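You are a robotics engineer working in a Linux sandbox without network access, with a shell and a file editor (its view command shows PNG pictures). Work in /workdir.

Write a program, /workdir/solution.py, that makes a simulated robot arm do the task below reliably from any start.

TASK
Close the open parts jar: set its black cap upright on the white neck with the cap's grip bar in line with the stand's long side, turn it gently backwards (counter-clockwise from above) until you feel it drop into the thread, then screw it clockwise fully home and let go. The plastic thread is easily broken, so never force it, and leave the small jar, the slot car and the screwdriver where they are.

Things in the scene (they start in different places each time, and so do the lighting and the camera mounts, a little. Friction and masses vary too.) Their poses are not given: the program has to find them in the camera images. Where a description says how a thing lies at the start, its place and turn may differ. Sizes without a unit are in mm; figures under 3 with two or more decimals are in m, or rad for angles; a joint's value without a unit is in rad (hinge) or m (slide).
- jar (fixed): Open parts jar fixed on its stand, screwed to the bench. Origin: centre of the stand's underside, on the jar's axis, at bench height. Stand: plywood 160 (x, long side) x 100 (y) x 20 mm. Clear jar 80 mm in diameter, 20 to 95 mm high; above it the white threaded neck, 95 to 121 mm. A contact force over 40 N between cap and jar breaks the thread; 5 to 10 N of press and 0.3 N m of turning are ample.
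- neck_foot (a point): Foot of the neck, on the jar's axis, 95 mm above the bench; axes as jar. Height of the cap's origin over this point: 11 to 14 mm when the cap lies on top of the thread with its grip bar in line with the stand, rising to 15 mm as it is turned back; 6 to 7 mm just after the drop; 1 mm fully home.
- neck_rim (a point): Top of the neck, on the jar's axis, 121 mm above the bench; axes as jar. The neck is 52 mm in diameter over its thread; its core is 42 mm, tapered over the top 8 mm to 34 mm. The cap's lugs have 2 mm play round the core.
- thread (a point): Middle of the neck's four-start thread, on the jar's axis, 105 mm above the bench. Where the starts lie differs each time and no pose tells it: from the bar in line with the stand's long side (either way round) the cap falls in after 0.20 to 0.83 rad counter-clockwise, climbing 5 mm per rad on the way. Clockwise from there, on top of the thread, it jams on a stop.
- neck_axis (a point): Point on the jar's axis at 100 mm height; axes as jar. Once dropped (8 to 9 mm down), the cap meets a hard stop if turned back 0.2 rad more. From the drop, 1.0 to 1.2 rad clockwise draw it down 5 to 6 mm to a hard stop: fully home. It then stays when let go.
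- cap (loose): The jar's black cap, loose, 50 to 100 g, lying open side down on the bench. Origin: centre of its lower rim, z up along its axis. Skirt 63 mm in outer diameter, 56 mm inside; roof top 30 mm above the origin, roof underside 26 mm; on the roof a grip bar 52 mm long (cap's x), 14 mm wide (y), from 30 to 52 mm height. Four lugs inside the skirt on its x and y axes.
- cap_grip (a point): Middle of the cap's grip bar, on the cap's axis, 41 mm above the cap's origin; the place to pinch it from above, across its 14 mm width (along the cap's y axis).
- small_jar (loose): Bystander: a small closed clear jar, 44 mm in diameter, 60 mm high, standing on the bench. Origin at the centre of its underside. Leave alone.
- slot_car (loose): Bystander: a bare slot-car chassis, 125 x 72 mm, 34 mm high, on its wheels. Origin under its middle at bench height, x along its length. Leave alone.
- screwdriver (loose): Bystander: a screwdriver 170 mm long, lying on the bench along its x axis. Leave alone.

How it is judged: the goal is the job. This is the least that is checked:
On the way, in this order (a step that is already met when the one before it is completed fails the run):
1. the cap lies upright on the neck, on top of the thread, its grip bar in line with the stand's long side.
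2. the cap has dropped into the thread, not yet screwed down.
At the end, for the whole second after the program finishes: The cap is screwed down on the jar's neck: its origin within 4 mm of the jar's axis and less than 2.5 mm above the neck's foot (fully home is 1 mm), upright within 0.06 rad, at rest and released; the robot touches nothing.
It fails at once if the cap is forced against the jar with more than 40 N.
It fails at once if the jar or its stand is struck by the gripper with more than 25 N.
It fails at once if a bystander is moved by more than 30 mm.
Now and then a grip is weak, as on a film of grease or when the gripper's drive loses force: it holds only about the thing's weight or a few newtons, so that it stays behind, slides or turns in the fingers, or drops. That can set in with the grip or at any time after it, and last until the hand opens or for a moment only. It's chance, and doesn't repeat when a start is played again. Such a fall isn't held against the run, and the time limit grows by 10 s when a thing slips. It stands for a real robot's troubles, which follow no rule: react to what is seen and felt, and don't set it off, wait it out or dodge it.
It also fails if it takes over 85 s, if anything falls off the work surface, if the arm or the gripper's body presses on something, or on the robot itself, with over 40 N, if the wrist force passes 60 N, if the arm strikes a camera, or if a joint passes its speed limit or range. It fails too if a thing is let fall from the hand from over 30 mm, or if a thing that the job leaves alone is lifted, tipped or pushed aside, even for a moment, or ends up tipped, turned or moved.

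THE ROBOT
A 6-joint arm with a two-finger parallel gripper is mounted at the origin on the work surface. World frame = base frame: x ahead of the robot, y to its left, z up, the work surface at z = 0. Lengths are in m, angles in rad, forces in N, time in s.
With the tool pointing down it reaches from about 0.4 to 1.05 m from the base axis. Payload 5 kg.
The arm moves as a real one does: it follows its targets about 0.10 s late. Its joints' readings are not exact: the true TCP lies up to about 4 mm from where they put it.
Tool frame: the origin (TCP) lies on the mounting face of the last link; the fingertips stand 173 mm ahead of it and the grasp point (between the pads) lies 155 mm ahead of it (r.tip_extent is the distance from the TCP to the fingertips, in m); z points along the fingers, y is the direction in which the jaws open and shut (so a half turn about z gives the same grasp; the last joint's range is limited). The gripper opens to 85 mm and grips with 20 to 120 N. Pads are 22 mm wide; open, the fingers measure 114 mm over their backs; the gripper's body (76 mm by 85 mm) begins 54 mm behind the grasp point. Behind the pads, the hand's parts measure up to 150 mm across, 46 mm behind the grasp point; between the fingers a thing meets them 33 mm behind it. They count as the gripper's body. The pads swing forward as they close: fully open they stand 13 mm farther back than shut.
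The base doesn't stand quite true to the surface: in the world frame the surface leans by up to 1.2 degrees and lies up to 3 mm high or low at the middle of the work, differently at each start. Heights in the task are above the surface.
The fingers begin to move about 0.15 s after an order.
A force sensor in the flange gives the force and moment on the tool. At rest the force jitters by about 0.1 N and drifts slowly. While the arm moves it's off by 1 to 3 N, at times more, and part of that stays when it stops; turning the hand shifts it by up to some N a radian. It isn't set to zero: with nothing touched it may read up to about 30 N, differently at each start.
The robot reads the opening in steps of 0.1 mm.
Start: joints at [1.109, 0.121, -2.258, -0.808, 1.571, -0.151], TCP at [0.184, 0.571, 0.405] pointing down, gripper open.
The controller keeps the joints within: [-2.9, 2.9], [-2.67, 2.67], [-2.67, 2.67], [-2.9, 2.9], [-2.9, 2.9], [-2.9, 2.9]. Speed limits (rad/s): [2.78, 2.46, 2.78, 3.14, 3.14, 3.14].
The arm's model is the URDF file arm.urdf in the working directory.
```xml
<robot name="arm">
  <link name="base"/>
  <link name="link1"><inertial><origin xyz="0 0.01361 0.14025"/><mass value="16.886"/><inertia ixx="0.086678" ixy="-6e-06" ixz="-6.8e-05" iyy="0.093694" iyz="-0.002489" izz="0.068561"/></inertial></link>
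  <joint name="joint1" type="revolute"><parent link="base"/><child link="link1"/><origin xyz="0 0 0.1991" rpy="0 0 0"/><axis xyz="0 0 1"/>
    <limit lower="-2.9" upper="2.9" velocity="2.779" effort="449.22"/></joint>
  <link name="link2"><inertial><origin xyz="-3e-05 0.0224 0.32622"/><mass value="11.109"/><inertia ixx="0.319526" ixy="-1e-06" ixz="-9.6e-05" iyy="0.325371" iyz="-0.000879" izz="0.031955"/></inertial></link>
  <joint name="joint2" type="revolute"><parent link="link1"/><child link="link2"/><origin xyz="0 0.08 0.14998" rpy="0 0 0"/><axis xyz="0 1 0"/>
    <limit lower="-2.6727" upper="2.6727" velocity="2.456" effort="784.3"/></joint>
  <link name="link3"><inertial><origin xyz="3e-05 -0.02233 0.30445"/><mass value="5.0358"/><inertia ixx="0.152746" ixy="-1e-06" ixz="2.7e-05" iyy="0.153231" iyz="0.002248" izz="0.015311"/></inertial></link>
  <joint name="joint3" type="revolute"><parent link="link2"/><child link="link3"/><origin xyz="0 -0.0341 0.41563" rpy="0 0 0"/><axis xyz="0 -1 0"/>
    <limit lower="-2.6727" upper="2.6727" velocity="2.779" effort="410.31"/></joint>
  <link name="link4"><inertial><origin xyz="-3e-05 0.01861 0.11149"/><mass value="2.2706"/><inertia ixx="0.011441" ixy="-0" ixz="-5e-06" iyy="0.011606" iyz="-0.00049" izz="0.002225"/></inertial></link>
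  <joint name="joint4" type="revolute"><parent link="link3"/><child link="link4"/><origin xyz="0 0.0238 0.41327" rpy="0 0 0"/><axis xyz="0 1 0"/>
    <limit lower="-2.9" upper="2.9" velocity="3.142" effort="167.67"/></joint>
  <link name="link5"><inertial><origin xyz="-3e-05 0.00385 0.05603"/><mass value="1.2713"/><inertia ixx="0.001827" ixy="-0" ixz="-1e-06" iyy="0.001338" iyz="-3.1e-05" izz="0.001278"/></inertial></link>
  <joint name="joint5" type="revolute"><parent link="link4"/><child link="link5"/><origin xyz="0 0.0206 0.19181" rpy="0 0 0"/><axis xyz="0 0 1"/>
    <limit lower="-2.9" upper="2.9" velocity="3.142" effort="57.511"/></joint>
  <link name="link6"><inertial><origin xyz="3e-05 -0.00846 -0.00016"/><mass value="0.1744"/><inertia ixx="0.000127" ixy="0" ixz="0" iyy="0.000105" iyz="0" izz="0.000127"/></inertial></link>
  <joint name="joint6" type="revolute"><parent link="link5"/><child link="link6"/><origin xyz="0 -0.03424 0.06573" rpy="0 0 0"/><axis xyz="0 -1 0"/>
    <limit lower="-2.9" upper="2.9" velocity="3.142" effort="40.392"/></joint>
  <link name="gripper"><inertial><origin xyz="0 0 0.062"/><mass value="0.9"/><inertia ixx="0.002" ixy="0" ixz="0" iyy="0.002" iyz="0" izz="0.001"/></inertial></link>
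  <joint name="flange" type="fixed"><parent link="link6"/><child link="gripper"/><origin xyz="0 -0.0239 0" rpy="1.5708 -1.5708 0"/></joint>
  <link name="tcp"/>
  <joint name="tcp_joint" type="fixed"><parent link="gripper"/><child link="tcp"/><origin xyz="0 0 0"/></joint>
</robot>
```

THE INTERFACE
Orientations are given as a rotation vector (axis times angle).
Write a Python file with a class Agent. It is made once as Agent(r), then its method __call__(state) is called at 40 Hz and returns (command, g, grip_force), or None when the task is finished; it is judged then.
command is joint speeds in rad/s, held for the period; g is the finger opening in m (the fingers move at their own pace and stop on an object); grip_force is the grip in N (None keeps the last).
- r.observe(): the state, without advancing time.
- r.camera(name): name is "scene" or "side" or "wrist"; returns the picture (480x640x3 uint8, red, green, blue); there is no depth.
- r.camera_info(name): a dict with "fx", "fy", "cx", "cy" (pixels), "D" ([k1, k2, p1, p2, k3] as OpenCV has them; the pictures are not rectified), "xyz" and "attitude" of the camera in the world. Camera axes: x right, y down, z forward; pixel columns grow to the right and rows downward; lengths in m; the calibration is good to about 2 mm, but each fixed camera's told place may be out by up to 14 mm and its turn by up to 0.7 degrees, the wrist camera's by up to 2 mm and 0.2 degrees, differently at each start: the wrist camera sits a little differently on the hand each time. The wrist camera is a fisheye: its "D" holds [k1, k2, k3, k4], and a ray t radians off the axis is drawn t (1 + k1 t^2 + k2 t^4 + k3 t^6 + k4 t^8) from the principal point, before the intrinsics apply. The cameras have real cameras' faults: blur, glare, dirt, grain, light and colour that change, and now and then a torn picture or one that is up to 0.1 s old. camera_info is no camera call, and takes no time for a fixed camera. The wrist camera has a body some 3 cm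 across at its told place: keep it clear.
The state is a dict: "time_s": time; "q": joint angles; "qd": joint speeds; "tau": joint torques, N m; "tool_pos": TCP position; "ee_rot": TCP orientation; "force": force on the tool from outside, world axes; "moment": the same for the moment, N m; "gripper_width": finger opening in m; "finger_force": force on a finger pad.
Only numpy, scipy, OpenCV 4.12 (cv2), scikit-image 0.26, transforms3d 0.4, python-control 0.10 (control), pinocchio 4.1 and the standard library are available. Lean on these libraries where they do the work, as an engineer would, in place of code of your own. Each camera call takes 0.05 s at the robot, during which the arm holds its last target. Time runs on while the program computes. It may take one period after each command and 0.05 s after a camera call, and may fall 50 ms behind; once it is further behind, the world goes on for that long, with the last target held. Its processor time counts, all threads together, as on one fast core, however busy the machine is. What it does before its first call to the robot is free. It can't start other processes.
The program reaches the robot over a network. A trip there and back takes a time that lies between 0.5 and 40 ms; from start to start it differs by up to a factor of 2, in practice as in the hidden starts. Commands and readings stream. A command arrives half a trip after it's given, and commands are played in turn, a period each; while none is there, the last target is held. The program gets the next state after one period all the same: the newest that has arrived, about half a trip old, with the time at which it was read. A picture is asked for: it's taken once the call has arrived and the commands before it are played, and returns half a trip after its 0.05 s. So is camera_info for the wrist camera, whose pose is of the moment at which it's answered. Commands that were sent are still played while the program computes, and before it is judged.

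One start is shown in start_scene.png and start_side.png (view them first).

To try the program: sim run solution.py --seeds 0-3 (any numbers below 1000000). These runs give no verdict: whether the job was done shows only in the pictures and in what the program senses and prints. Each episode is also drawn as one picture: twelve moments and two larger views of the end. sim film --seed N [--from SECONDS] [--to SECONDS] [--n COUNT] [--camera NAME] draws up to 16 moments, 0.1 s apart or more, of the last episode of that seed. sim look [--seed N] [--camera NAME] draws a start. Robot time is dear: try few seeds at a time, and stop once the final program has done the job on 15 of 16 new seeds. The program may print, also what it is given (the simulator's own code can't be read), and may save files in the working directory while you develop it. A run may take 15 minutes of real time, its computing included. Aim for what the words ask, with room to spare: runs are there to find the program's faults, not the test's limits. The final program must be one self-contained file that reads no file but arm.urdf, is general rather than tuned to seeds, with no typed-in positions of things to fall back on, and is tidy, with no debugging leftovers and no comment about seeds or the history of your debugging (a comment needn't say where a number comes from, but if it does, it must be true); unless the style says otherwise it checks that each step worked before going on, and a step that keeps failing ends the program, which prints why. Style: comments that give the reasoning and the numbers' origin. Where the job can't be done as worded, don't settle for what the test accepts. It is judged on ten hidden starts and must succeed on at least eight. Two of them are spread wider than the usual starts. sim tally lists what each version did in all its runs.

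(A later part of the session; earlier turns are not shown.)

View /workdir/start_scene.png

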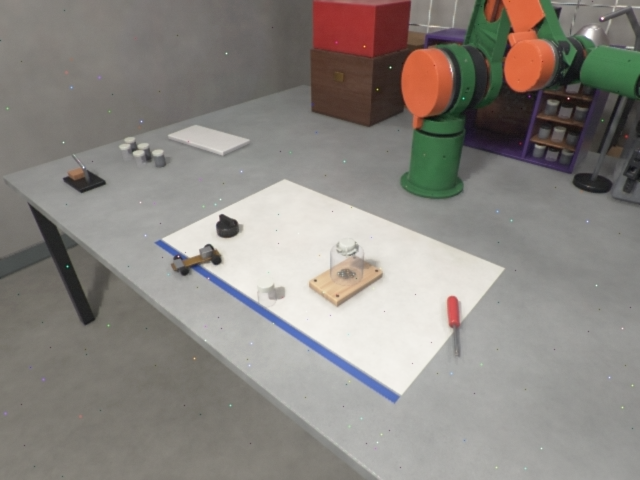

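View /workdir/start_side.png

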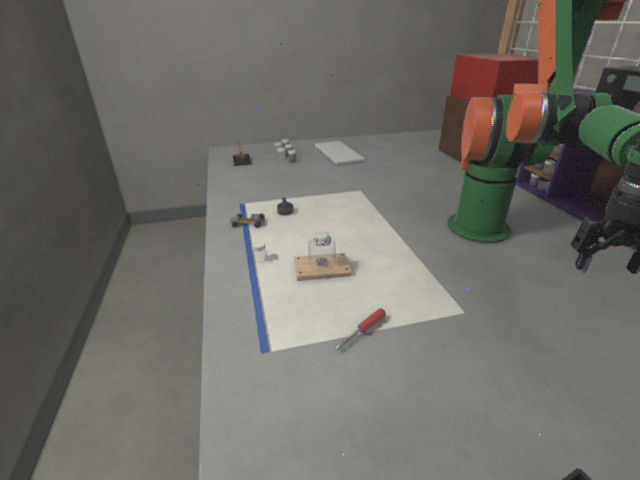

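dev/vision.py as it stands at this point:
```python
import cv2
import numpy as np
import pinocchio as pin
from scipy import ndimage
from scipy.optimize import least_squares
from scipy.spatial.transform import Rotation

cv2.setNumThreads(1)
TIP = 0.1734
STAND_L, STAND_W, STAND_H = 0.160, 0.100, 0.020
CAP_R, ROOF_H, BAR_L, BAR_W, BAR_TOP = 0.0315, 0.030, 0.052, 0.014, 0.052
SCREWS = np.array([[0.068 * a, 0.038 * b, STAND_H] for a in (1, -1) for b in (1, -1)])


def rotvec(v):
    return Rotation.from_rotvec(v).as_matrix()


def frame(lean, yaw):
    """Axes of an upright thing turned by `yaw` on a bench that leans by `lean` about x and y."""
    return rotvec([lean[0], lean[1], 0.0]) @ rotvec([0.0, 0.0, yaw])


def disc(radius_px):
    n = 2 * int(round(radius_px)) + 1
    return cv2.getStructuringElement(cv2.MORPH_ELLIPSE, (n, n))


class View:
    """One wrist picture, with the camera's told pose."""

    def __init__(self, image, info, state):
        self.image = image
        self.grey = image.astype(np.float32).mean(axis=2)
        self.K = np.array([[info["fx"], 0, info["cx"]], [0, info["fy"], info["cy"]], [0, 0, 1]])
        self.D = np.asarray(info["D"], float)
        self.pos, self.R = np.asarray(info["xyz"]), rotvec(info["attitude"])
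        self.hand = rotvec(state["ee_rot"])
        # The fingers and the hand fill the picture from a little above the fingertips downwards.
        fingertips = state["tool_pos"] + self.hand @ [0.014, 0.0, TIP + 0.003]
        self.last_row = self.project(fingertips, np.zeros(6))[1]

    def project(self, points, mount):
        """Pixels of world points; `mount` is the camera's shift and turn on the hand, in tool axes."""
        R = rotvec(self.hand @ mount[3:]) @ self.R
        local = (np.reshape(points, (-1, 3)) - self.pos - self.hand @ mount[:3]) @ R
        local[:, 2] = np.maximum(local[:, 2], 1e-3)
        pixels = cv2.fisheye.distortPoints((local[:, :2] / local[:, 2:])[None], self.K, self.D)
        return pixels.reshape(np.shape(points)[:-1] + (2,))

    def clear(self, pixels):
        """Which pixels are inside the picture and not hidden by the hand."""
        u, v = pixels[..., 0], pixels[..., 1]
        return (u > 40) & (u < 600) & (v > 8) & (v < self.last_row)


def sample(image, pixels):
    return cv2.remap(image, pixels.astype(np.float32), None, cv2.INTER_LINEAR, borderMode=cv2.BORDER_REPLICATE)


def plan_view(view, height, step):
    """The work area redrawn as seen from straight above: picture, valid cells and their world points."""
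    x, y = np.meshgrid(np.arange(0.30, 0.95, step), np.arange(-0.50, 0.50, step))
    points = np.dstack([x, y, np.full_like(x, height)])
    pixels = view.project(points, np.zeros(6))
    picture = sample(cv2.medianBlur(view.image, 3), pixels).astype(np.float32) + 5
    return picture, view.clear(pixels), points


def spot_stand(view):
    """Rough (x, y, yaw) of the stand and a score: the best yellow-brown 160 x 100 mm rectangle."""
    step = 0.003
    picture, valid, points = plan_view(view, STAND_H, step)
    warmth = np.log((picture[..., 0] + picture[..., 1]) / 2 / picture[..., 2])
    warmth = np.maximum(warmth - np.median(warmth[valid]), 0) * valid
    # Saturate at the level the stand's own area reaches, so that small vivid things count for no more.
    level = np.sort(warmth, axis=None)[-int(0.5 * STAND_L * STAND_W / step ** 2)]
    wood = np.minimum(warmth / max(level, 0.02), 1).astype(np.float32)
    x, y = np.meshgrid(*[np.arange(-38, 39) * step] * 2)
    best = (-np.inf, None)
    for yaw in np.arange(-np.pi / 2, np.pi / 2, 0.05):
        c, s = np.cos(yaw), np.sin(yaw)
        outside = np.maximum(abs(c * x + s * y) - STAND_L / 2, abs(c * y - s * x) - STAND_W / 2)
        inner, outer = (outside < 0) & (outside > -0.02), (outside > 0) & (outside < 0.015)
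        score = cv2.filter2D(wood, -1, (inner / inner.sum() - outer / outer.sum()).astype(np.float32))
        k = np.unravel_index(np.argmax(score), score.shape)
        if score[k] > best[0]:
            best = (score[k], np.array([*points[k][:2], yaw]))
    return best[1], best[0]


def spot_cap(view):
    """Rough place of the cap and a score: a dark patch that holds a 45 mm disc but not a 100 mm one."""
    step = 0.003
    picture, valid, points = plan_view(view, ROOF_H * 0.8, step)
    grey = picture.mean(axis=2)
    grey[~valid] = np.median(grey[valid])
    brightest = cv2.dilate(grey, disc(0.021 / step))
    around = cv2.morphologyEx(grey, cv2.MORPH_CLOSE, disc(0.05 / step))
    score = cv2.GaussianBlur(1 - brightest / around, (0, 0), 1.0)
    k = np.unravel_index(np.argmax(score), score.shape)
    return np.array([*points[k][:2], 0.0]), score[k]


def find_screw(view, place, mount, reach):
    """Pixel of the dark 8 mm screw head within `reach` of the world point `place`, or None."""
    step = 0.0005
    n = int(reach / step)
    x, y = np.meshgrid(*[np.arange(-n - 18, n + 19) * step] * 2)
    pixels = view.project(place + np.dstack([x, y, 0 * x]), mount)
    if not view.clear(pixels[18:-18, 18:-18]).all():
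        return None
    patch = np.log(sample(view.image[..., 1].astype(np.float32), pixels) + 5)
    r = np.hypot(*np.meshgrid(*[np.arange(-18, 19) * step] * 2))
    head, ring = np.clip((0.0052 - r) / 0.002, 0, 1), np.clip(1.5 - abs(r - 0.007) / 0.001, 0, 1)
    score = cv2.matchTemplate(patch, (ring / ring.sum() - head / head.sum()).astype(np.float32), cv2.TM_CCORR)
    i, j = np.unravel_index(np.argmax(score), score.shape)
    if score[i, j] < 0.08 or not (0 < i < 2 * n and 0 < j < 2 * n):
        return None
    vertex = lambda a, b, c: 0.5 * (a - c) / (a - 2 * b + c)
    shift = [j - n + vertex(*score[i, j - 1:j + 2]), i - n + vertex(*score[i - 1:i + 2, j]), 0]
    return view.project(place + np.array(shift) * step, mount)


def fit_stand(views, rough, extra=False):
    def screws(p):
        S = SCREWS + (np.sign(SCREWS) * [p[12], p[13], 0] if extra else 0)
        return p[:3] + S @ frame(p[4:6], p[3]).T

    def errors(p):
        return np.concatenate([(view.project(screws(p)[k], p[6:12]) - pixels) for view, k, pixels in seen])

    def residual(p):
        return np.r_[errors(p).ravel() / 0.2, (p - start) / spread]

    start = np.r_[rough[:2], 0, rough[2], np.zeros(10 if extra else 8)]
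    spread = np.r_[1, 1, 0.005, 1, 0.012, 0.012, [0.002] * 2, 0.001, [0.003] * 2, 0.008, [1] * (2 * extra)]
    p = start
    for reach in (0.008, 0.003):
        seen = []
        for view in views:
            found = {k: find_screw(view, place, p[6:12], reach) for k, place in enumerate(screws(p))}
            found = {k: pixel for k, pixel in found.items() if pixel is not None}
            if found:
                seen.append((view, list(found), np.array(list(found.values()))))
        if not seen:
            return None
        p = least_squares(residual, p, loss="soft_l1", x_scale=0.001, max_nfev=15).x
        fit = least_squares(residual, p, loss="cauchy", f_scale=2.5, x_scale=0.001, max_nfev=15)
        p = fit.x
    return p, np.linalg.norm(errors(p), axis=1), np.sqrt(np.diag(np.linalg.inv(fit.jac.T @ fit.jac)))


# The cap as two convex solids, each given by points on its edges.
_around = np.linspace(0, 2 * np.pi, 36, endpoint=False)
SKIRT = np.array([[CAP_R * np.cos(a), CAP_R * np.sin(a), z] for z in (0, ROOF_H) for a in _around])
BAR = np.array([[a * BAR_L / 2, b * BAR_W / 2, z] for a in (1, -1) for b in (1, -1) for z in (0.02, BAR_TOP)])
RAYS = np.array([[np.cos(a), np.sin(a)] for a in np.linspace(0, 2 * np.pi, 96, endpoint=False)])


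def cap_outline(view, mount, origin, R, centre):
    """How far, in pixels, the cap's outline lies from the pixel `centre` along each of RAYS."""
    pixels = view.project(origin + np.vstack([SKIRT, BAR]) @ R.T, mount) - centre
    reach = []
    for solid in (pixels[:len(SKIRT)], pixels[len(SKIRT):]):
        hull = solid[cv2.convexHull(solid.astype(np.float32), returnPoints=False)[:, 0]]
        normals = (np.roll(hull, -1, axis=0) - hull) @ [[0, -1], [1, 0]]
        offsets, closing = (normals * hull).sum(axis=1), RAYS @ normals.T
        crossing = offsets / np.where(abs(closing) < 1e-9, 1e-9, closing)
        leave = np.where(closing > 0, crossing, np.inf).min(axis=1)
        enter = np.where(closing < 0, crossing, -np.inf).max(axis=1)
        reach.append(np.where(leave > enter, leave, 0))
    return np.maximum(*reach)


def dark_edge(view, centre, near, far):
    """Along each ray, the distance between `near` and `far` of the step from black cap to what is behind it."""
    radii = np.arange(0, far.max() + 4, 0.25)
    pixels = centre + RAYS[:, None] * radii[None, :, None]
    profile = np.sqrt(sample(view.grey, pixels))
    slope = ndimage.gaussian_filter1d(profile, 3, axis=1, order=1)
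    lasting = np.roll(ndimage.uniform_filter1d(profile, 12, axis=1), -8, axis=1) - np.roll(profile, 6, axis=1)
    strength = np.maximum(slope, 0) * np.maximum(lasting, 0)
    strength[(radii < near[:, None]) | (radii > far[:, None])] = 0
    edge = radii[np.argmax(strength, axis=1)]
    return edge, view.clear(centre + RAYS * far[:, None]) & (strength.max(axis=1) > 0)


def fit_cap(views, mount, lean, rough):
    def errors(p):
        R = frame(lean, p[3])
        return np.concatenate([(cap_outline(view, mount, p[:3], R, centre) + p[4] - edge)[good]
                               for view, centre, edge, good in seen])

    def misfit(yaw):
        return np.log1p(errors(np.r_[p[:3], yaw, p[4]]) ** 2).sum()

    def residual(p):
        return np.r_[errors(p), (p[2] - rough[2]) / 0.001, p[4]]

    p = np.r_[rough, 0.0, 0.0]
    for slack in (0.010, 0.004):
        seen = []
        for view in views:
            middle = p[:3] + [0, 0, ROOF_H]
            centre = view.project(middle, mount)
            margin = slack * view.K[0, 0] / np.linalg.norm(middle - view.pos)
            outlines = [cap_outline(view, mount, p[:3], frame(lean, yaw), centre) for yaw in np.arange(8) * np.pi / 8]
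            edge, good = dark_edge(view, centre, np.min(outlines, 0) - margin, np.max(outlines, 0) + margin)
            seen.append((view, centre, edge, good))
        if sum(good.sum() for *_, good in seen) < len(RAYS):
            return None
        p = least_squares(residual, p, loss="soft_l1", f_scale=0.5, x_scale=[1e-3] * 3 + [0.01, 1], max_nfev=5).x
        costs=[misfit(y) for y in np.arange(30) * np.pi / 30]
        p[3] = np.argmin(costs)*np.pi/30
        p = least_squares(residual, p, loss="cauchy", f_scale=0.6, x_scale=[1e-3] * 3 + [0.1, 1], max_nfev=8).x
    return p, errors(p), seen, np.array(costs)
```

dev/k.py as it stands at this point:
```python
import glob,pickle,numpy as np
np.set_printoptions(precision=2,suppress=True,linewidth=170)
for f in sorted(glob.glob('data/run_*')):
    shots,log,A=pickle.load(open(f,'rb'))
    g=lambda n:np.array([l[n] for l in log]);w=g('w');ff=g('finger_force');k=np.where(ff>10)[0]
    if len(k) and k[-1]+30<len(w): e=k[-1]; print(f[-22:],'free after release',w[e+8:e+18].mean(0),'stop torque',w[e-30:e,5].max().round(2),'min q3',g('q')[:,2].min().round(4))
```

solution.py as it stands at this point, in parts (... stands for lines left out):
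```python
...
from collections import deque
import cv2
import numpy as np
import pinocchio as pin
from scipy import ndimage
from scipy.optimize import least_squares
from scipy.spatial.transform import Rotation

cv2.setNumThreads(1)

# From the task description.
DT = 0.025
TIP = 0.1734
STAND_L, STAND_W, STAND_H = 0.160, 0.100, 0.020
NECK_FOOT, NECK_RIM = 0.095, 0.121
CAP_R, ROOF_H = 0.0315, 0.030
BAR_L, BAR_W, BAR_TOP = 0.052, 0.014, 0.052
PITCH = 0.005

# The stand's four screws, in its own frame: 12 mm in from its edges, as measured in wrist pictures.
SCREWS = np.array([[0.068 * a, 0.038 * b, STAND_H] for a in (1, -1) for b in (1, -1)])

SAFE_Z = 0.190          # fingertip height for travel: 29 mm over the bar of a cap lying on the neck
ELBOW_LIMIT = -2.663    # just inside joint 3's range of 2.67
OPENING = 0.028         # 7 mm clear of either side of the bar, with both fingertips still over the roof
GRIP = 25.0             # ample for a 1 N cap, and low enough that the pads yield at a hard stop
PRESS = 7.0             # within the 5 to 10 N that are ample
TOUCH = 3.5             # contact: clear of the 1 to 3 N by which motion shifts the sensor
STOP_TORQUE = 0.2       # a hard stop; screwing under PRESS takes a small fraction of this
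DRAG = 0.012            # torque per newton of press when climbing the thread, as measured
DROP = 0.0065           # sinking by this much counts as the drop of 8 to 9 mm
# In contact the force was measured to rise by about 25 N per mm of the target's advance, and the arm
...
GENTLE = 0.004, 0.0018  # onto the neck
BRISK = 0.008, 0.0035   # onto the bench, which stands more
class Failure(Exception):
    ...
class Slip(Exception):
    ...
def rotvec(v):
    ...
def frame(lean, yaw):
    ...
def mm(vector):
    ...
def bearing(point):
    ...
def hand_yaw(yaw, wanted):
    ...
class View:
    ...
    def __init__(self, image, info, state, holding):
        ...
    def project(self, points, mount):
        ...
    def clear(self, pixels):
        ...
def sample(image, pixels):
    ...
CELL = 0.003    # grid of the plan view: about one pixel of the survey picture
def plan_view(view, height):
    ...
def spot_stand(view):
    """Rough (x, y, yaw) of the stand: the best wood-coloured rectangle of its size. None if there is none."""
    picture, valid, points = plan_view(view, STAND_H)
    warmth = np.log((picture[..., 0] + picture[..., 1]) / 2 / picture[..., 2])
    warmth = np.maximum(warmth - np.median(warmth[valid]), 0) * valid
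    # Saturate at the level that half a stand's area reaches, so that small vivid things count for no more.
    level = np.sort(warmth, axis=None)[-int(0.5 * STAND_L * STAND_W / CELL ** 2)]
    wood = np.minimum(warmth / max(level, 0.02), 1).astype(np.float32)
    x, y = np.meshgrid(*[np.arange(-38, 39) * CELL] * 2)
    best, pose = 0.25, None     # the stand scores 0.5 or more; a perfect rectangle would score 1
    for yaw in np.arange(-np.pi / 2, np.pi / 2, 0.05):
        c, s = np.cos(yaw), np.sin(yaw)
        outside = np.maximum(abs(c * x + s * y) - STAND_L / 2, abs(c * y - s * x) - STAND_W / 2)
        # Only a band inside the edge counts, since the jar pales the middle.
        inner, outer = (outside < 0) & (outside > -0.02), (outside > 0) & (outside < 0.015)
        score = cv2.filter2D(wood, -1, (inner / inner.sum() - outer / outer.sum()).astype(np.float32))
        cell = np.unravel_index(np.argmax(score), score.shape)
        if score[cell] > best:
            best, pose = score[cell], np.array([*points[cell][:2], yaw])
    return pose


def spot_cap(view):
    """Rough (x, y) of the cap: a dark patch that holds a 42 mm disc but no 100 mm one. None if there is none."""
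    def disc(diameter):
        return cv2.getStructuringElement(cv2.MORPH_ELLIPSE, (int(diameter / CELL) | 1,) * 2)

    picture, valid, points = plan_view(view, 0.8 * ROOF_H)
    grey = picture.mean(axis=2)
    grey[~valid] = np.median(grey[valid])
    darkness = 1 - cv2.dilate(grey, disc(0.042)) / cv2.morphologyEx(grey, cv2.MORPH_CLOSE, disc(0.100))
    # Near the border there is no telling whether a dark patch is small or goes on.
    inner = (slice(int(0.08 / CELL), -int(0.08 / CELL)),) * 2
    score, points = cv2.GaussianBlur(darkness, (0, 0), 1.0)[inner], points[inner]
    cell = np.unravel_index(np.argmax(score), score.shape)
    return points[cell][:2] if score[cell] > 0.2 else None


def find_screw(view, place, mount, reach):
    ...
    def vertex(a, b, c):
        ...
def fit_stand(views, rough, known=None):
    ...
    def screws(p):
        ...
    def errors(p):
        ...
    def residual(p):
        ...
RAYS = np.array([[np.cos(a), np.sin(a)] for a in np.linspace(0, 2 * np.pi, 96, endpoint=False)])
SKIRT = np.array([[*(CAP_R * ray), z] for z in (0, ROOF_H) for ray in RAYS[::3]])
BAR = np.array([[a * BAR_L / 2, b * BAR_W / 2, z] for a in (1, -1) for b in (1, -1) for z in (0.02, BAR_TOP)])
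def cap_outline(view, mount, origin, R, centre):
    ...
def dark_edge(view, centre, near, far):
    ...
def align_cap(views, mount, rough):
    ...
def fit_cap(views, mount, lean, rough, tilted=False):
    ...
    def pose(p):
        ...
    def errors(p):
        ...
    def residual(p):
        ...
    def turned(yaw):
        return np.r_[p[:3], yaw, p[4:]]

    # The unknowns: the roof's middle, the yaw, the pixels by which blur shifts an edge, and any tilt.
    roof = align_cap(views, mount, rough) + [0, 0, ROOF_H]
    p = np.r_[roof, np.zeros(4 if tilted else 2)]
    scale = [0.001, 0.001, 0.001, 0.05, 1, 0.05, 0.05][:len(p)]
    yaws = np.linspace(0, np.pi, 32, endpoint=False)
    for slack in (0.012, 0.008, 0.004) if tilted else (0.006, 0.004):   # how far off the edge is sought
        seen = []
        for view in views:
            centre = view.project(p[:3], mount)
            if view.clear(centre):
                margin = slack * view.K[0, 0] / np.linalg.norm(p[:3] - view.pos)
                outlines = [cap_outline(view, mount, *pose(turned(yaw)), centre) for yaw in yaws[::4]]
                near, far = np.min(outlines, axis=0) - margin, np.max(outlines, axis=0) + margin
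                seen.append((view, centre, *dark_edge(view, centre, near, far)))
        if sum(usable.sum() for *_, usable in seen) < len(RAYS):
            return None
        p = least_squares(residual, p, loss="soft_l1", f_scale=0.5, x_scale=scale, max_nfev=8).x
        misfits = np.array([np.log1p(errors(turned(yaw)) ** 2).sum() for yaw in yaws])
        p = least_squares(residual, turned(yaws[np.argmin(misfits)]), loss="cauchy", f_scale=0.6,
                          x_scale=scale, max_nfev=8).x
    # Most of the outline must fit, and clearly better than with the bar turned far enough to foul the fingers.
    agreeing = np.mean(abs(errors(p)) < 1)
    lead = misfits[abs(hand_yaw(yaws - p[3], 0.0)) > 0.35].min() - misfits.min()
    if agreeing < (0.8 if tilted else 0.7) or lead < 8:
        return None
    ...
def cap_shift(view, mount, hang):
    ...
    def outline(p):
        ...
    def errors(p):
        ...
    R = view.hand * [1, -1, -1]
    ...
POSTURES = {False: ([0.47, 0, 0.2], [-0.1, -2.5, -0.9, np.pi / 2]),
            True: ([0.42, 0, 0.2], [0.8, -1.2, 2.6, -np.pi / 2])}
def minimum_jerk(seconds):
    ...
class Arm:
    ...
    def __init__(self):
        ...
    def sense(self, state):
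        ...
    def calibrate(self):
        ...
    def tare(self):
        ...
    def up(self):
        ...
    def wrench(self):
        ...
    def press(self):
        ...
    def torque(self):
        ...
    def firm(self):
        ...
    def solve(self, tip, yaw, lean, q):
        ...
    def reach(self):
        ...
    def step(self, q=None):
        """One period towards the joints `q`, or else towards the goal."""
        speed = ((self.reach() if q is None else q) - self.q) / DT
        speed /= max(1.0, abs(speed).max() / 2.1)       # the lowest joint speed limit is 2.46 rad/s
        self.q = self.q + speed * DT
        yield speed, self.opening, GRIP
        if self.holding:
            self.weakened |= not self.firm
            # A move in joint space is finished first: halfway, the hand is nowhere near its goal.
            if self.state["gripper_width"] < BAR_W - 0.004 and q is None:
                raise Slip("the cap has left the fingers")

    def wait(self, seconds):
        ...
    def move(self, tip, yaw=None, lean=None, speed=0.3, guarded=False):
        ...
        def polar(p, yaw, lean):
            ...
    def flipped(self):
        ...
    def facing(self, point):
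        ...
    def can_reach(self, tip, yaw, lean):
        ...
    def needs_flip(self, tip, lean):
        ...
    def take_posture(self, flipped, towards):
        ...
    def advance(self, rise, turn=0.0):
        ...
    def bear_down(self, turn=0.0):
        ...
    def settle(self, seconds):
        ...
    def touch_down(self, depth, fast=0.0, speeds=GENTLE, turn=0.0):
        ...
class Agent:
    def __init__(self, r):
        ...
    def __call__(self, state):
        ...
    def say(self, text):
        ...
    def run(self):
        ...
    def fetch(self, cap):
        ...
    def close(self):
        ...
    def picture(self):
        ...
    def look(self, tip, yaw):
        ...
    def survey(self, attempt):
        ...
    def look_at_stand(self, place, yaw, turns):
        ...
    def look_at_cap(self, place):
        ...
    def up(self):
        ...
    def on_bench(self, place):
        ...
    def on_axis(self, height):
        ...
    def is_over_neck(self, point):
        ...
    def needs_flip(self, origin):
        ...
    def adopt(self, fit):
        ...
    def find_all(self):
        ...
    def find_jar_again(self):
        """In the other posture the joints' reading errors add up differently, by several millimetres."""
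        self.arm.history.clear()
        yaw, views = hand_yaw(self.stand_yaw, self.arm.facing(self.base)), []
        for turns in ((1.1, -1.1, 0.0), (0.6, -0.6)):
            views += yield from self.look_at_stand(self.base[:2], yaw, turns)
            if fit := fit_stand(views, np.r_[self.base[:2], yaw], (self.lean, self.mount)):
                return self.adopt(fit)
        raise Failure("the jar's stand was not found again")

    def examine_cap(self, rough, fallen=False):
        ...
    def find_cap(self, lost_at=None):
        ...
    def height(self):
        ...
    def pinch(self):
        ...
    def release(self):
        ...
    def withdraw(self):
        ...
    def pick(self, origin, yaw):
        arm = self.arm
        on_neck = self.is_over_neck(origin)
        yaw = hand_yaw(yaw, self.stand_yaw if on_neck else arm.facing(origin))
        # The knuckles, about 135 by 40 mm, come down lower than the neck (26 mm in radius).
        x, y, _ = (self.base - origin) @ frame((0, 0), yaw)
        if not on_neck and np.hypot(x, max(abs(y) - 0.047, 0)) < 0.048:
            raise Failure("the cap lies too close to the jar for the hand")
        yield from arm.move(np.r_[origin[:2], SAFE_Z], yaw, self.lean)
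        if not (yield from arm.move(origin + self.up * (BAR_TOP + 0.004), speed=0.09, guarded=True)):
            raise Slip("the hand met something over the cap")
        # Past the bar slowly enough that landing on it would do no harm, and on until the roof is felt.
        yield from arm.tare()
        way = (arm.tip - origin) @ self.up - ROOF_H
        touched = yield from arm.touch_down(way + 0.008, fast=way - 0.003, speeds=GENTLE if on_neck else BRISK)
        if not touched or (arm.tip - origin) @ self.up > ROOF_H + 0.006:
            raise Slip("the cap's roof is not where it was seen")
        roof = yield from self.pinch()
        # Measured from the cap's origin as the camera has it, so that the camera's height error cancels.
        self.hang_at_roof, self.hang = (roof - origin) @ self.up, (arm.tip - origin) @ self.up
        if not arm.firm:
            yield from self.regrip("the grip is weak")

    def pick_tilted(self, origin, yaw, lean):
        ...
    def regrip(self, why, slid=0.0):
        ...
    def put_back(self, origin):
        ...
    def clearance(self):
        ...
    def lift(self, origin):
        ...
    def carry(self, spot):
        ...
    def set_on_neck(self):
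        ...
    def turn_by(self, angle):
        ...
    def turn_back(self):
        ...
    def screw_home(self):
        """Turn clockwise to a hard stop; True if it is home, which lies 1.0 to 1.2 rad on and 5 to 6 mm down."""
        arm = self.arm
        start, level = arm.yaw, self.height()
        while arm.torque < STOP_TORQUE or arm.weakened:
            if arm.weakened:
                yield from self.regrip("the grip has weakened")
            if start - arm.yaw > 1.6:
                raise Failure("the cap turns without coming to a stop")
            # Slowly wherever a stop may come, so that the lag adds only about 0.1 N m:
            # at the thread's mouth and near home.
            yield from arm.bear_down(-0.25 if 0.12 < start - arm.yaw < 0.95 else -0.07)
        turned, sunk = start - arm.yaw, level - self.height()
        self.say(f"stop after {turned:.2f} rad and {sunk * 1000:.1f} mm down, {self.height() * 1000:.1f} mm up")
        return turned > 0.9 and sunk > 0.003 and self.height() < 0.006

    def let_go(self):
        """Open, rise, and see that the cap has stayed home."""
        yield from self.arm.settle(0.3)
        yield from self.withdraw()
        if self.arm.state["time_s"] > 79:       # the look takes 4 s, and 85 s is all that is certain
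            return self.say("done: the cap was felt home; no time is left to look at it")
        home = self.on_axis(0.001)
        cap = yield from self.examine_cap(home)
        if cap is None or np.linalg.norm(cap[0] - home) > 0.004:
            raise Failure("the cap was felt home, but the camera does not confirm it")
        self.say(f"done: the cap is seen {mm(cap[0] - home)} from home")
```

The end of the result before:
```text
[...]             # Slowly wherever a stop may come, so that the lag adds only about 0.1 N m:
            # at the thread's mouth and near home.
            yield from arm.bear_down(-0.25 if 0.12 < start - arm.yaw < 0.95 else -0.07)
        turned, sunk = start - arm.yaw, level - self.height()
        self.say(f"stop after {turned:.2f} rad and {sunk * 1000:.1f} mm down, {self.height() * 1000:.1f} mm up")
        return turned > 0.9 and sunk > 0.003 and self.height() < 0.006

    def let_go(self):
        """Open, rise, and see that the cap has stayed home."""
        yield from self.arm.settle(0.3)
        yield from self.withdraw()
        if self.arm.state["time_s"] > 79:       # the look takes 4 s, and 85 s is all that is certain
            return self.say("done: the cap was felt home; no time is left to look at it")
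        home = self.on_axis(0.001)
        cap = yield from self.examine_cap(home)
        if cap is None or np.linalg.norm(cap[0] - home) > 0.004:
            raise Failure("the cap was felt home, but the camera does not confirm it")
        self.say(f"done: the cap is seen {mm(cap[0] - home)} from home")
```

```bash
cd /workdir; python - <<'EOF'
s=open('solution.py').read()
def rep(a,b):
    global s
    assert s.count(a)==1,(s.count(a),a); s=s.replace(a,b)
rep("# ample for a 1 N cap, and low enough that the pads yield at a hard stop","# ample for a 1 N cap, and for 0.3 N m across the 22 mm pads")
rep("# From the task description.\nDT = 0.025\nTIP = 0.1734\n","# From the descriptions of the robot and the task.\nDT = 0.025\nTIP = 0.1734\n")
rep("The knuckles, about 135 by 40 mm,","The knuckles, taken as 135 by 40 mm,")
rep("by several millimetres","by a few millimetres")
rep("the look takes 4 s,","the look takes over 3 s,")
rep('''        speed = ((self.reach() if q is None else q) - self.q) / DT
''','''        # Stay within the controller's ranges, or its target and `self.q` would part.
        speed = (np.clip(self.reach() if q is None else q, -2.88, 2.88) - self.q) / DT
''')
rep('''        self.say(f"stop after {turned:.2f} rad and {sunk * 1000:.1f} mm down, {self.height() * 1000:.1f} mm up")
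        return turned > 0.9 and sunk > 0.003 and self.height() < 0.006
''','''        self.say(f"stop after {turned:.2f} rad and {sunk * 1000:.1f} mm down, {self.height() * 1000:.1f} mm up")
        highest = 0.005     # home is 1 mm up; a cap jammed on top of the thread is about 10 mm up
        if turned > 0.9 and self.height() > highest:
            yield from self.regrip("the cap reads too high, but may only have slid in the fingers")
        return turned > 0.9 and self.height() < highest
''')
open('solution.py','w').write(s)
EOF
cat > dev/m.py <<'EOF'
import sys,glob,pickle,inspect; sys.path.insert(0,'.')
import solution as S, numpy as np
src=inspect.getsource(S.spot_cap).replace("return points[cell][:2] if score[cell] > 0.2 else None","return score[cell], score[np.linalg.norm(points-points[cell],axis=2)>.06].max()")
exec(src,S.__dict__);exec(inspect.getsource(S.spot_stand).replace("return pose","return best"),S.__dict__)
o=[]
for f in sorted(glob.glob('data/run_*')):
    sh=pickle.load(open(f,'rb'))[0]
    if sh: V=S.View(*(sh[0]+(False,))[:4]);o.append([*S.spot_cap(V),S.spot_stand(V)])
print(np.round(o,2).T)
EOF
python dev/m.py; sim run solution.py --seeds 1000-1007
```

```text
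[[0.64 0.64 0.45 0.59 0.47 0.58 0.4  0.56 0.55 0.57 0.46 0.59 0.67 0.67
  0.64 0.64 0.42 0.65 0.42 0.65 0.64 0.52]
 [0.3  0.37 0.16 0.3  0.24 0.21 0.21 0.32 0.25 0.23 0.2  0.23 0.14 0.31
  0.28 0.28 0.17 0.38 0.21 0.38 0.28 0.26]
 [0.63 0.62 0.53 0.64 0.53 0.66 0.56 0.52 0.6  0.63 0.48 0.73 0.58 0.63
  0.66 0.54 0.54 0.63 0.56 0.63 0.54 0.59]]
seed 1000: ran (51.56 s, 0.56 s of it while the program computed)
  peaks (forces smoothed over 0.04 s; joint_speed as a share of its limit): {'wrist_N': 13.25, 'joint_speed': 0.63}
  printed:
     10.8 s  jar at (587.2, 38.5, -2.3) mm, turned -0.238, leaning [-0.021 -0.009]
     10.8 s  cap at (455.2, -280.6, 2.8) mm, turned 2.76, tilted 0.00
     30.3 s  cap on top of the thread, 13.2 mm up
     38.4 s  dropped by 8.0 mm after 0.58 rad back
     45.1 s  stop after 1.07 rad and 5.3 mm down, 1.9 mm up
     50.1 s  done: the cap is seen (0.3, -0.8, -0.0) mm from home
seed 1001: ran (61.17 s, 0.72 s of it while the program computed)
  peaks (forces smoothed over 0.04 s; joint_speed as a share of its limit): {'wrist_N': 14.76, 'joint_speed': 0.67}
  printed:
     11.2 s  jar at (521.4, 3.2, -1.9) mm, turned 0.285, leaning [0.002 0.016]
     19.4 s  cap at (382.4, -214.8, 1.6) mm, turned 2.33, tilted 0.00
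     41.7 s  cap on top of the thread, 16.1 mm up
     47.7 s  dropped by 8.2 mm after 0.32 rad back
     54.7 s  stop after 1.09 rad and 5.9 mm down, 2.7 mm up
     59.7 s  done: the cap is seen (1.0, -1.4, 0.7) mm from home
seed 1002: ran (54.82 s, 0.52 s of it while the program computed)
  peaks (forces smoothed over 0.04 s; joint_speed as a share of its limit): {'wrist_N': 15.58, 'joint_speed': 0.63}
  printed:
     10.8 s  jar at (455.6, 137.7, 0.9) mm, turned -0.089, leaning [-0.013  0.002]
     10.8 s  cap at (420.5, -314.8, 6.3) mm, turned 1.14, tilted 0.00
     31.4 s  cap on top of the thread, 14.1 mm up
     33.2 s  the grip has weakened; gripping afresh
     41.4 s  dropped by 8.0 mm after 0.48 rad back
     48.4 s  stop after 1.08 rad and 5.2 mm down, 1.9 mm up
     53.4 s  done: the cap is seen (1.4, -0.6, 0.1) mm from home
seed 1003: ran (53.38 s, 0.57 s of it while the program computed)
  peaks (forces smoothed over 0.04 s; joint_speed as a share of its limit): {'wrist_N': 15.59, 'joint_speed': 0.63}
  printed:
     10.9 s  jar at (470.5, 74.7, 0.2) mm, turned 0.128, leaning [0.001 0.002]
     10.9 s  cap at (470.6, -133.2, -1.4) mm, turned 1.75, tilted 0.00
     30.8 s  cap on top of the thread, 11.5 mm up
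     40.0 s  dropped by 7.7 mm after 0.75 rad back
     46.9 s  stop after 1.08 rad and 5.4 mm down, 0.9 mm up
     51.9 s  done: the cap is seen (0.8, -0.7, 0.4) mm from home
seed 1004: ran (52.86 s, 0.51 s of it while the program computed)
  peaks (forces smoothed over 0.04 s; joint_speed as a share of its limit): {'wrist_N': 12.78, 'joint_speed': 0.62}
  printed:
     10.9 s  jar at (558.8, -34.6, -1.2) mm, turned -0.095, leaning [ 0.006 -0.004]
     10.9 s  cap at (616.5, -274.7, -4.5) mm, turned 1.00, tilted 0.00
     31.0 s  cap on top of the thread, 11.0 mm up
     39.5 s  dropped by 8.1 mm after 0.65 rad back
     46.4 s  stop after 1.07 rad and 5.2 mm down, 0.0 mm up
     51.4 s  done: the cap is seen (0.3, -1.0, 0.5) mm from home
seed 1005: ran (56.41 s, 0.48 s of it while the program computed)
  peaks (forces smoothed over 0.04 s; joint_speed as a share of its limit): {'wrist_N': 11.33, 'joint_speed': 0.64}
  printed:
     11.3 s  jar at (426.4, 282.7, 2.3) mm, turned 0.101, leaning [0.006 0.005]
     11.3 s  cap at (617.6, -271.6, -5.2) mm, turned 2.82, tilted 0.00
     33.0 s  cap on top of the thread, 11.4 mm up
     42.5 s  dropped by 7.7 mm after 0.83 rad back
     49.7 s  stop after 1.10 rad and 5.6 mm down, 1.1 mm up
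     54.9 s  done: the cap is seen (0.2, 0.3, 0.8) mm from home
seed 1006: ran (55.24 s, 0.52 s of it while the program computed)
  peaks (forces smoothed over 0.04 s; joint_speed as a share of its limit): {'wrist_N': 13.72, 'joint_speed': 0.62}
  printed:
     10.7 s  jar at (626.0, 51.4, -1.1) mm, turned -0.211, leaning [ 0.002 -0.005]
     10.7 s  cap at (404.3, -298.0, -6.1) mm, turned 0.58, tilted 0.00
     30.2 s  cap on top of the thread, 13.5 mm up
     41.3 s  dropped by 7.5 mm after 0.84 rad back
     48.8 s  stop after 1.12 rad and 5.6 mm down, 3.2 mm up
     53.8 s  done: the cap is seen (0.9, -1.7, 0.7) mm from home
seed 1007: ran (52.63 s, 0.55 s of it while the program computed)
  peaks (forces smoothed over 0.04 s; joint_speed as a share of its limit): {'wrist_N': 11.48, 'joint_speed': 0.63}
  printed:
     10.9 s  jar at (480.6, 84.6, -3.8) mm, turned -0.244, leaning [-0.002 -0.01 ]
     10.9 s  cap at (639.8, -300.0, -0.2) mm, turned 0.53, tilted 0.00
     31.3 s  cap on top of the thread, 11.3 mm up
     39.6 s  dropped by 8.3 mm after 0.62 rad back
     46.2 s  stop after 1.05 rad and 5.1 mm down, 0.3 mm up
     51.2 s  done: the cap is seen (0.9, 0.1, 0.1) mm from home
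seed 1000 drawn, picture: /workdir/pics/film_40_1000.png
seed 1001 drawn, picture: /workdir/pics/film_40_1001.png
seed 1002 drawn, picture: /workdir/pics/film_40_1002.png
seed 1003 drawn, picture: /workdir/pics/film_40_1003.png
seed 1004 drawn, picture: /workdir/pics/film_40_1004.png
seed 1005 drawn, picture: /workdir/pics/film_40_1005.png
seed 1006 drawn, picture: /workdir/pics/film_40_1006.png
seed 1007 drawn, picture: /workdir/pics/film_40_1007.png
8 run
```

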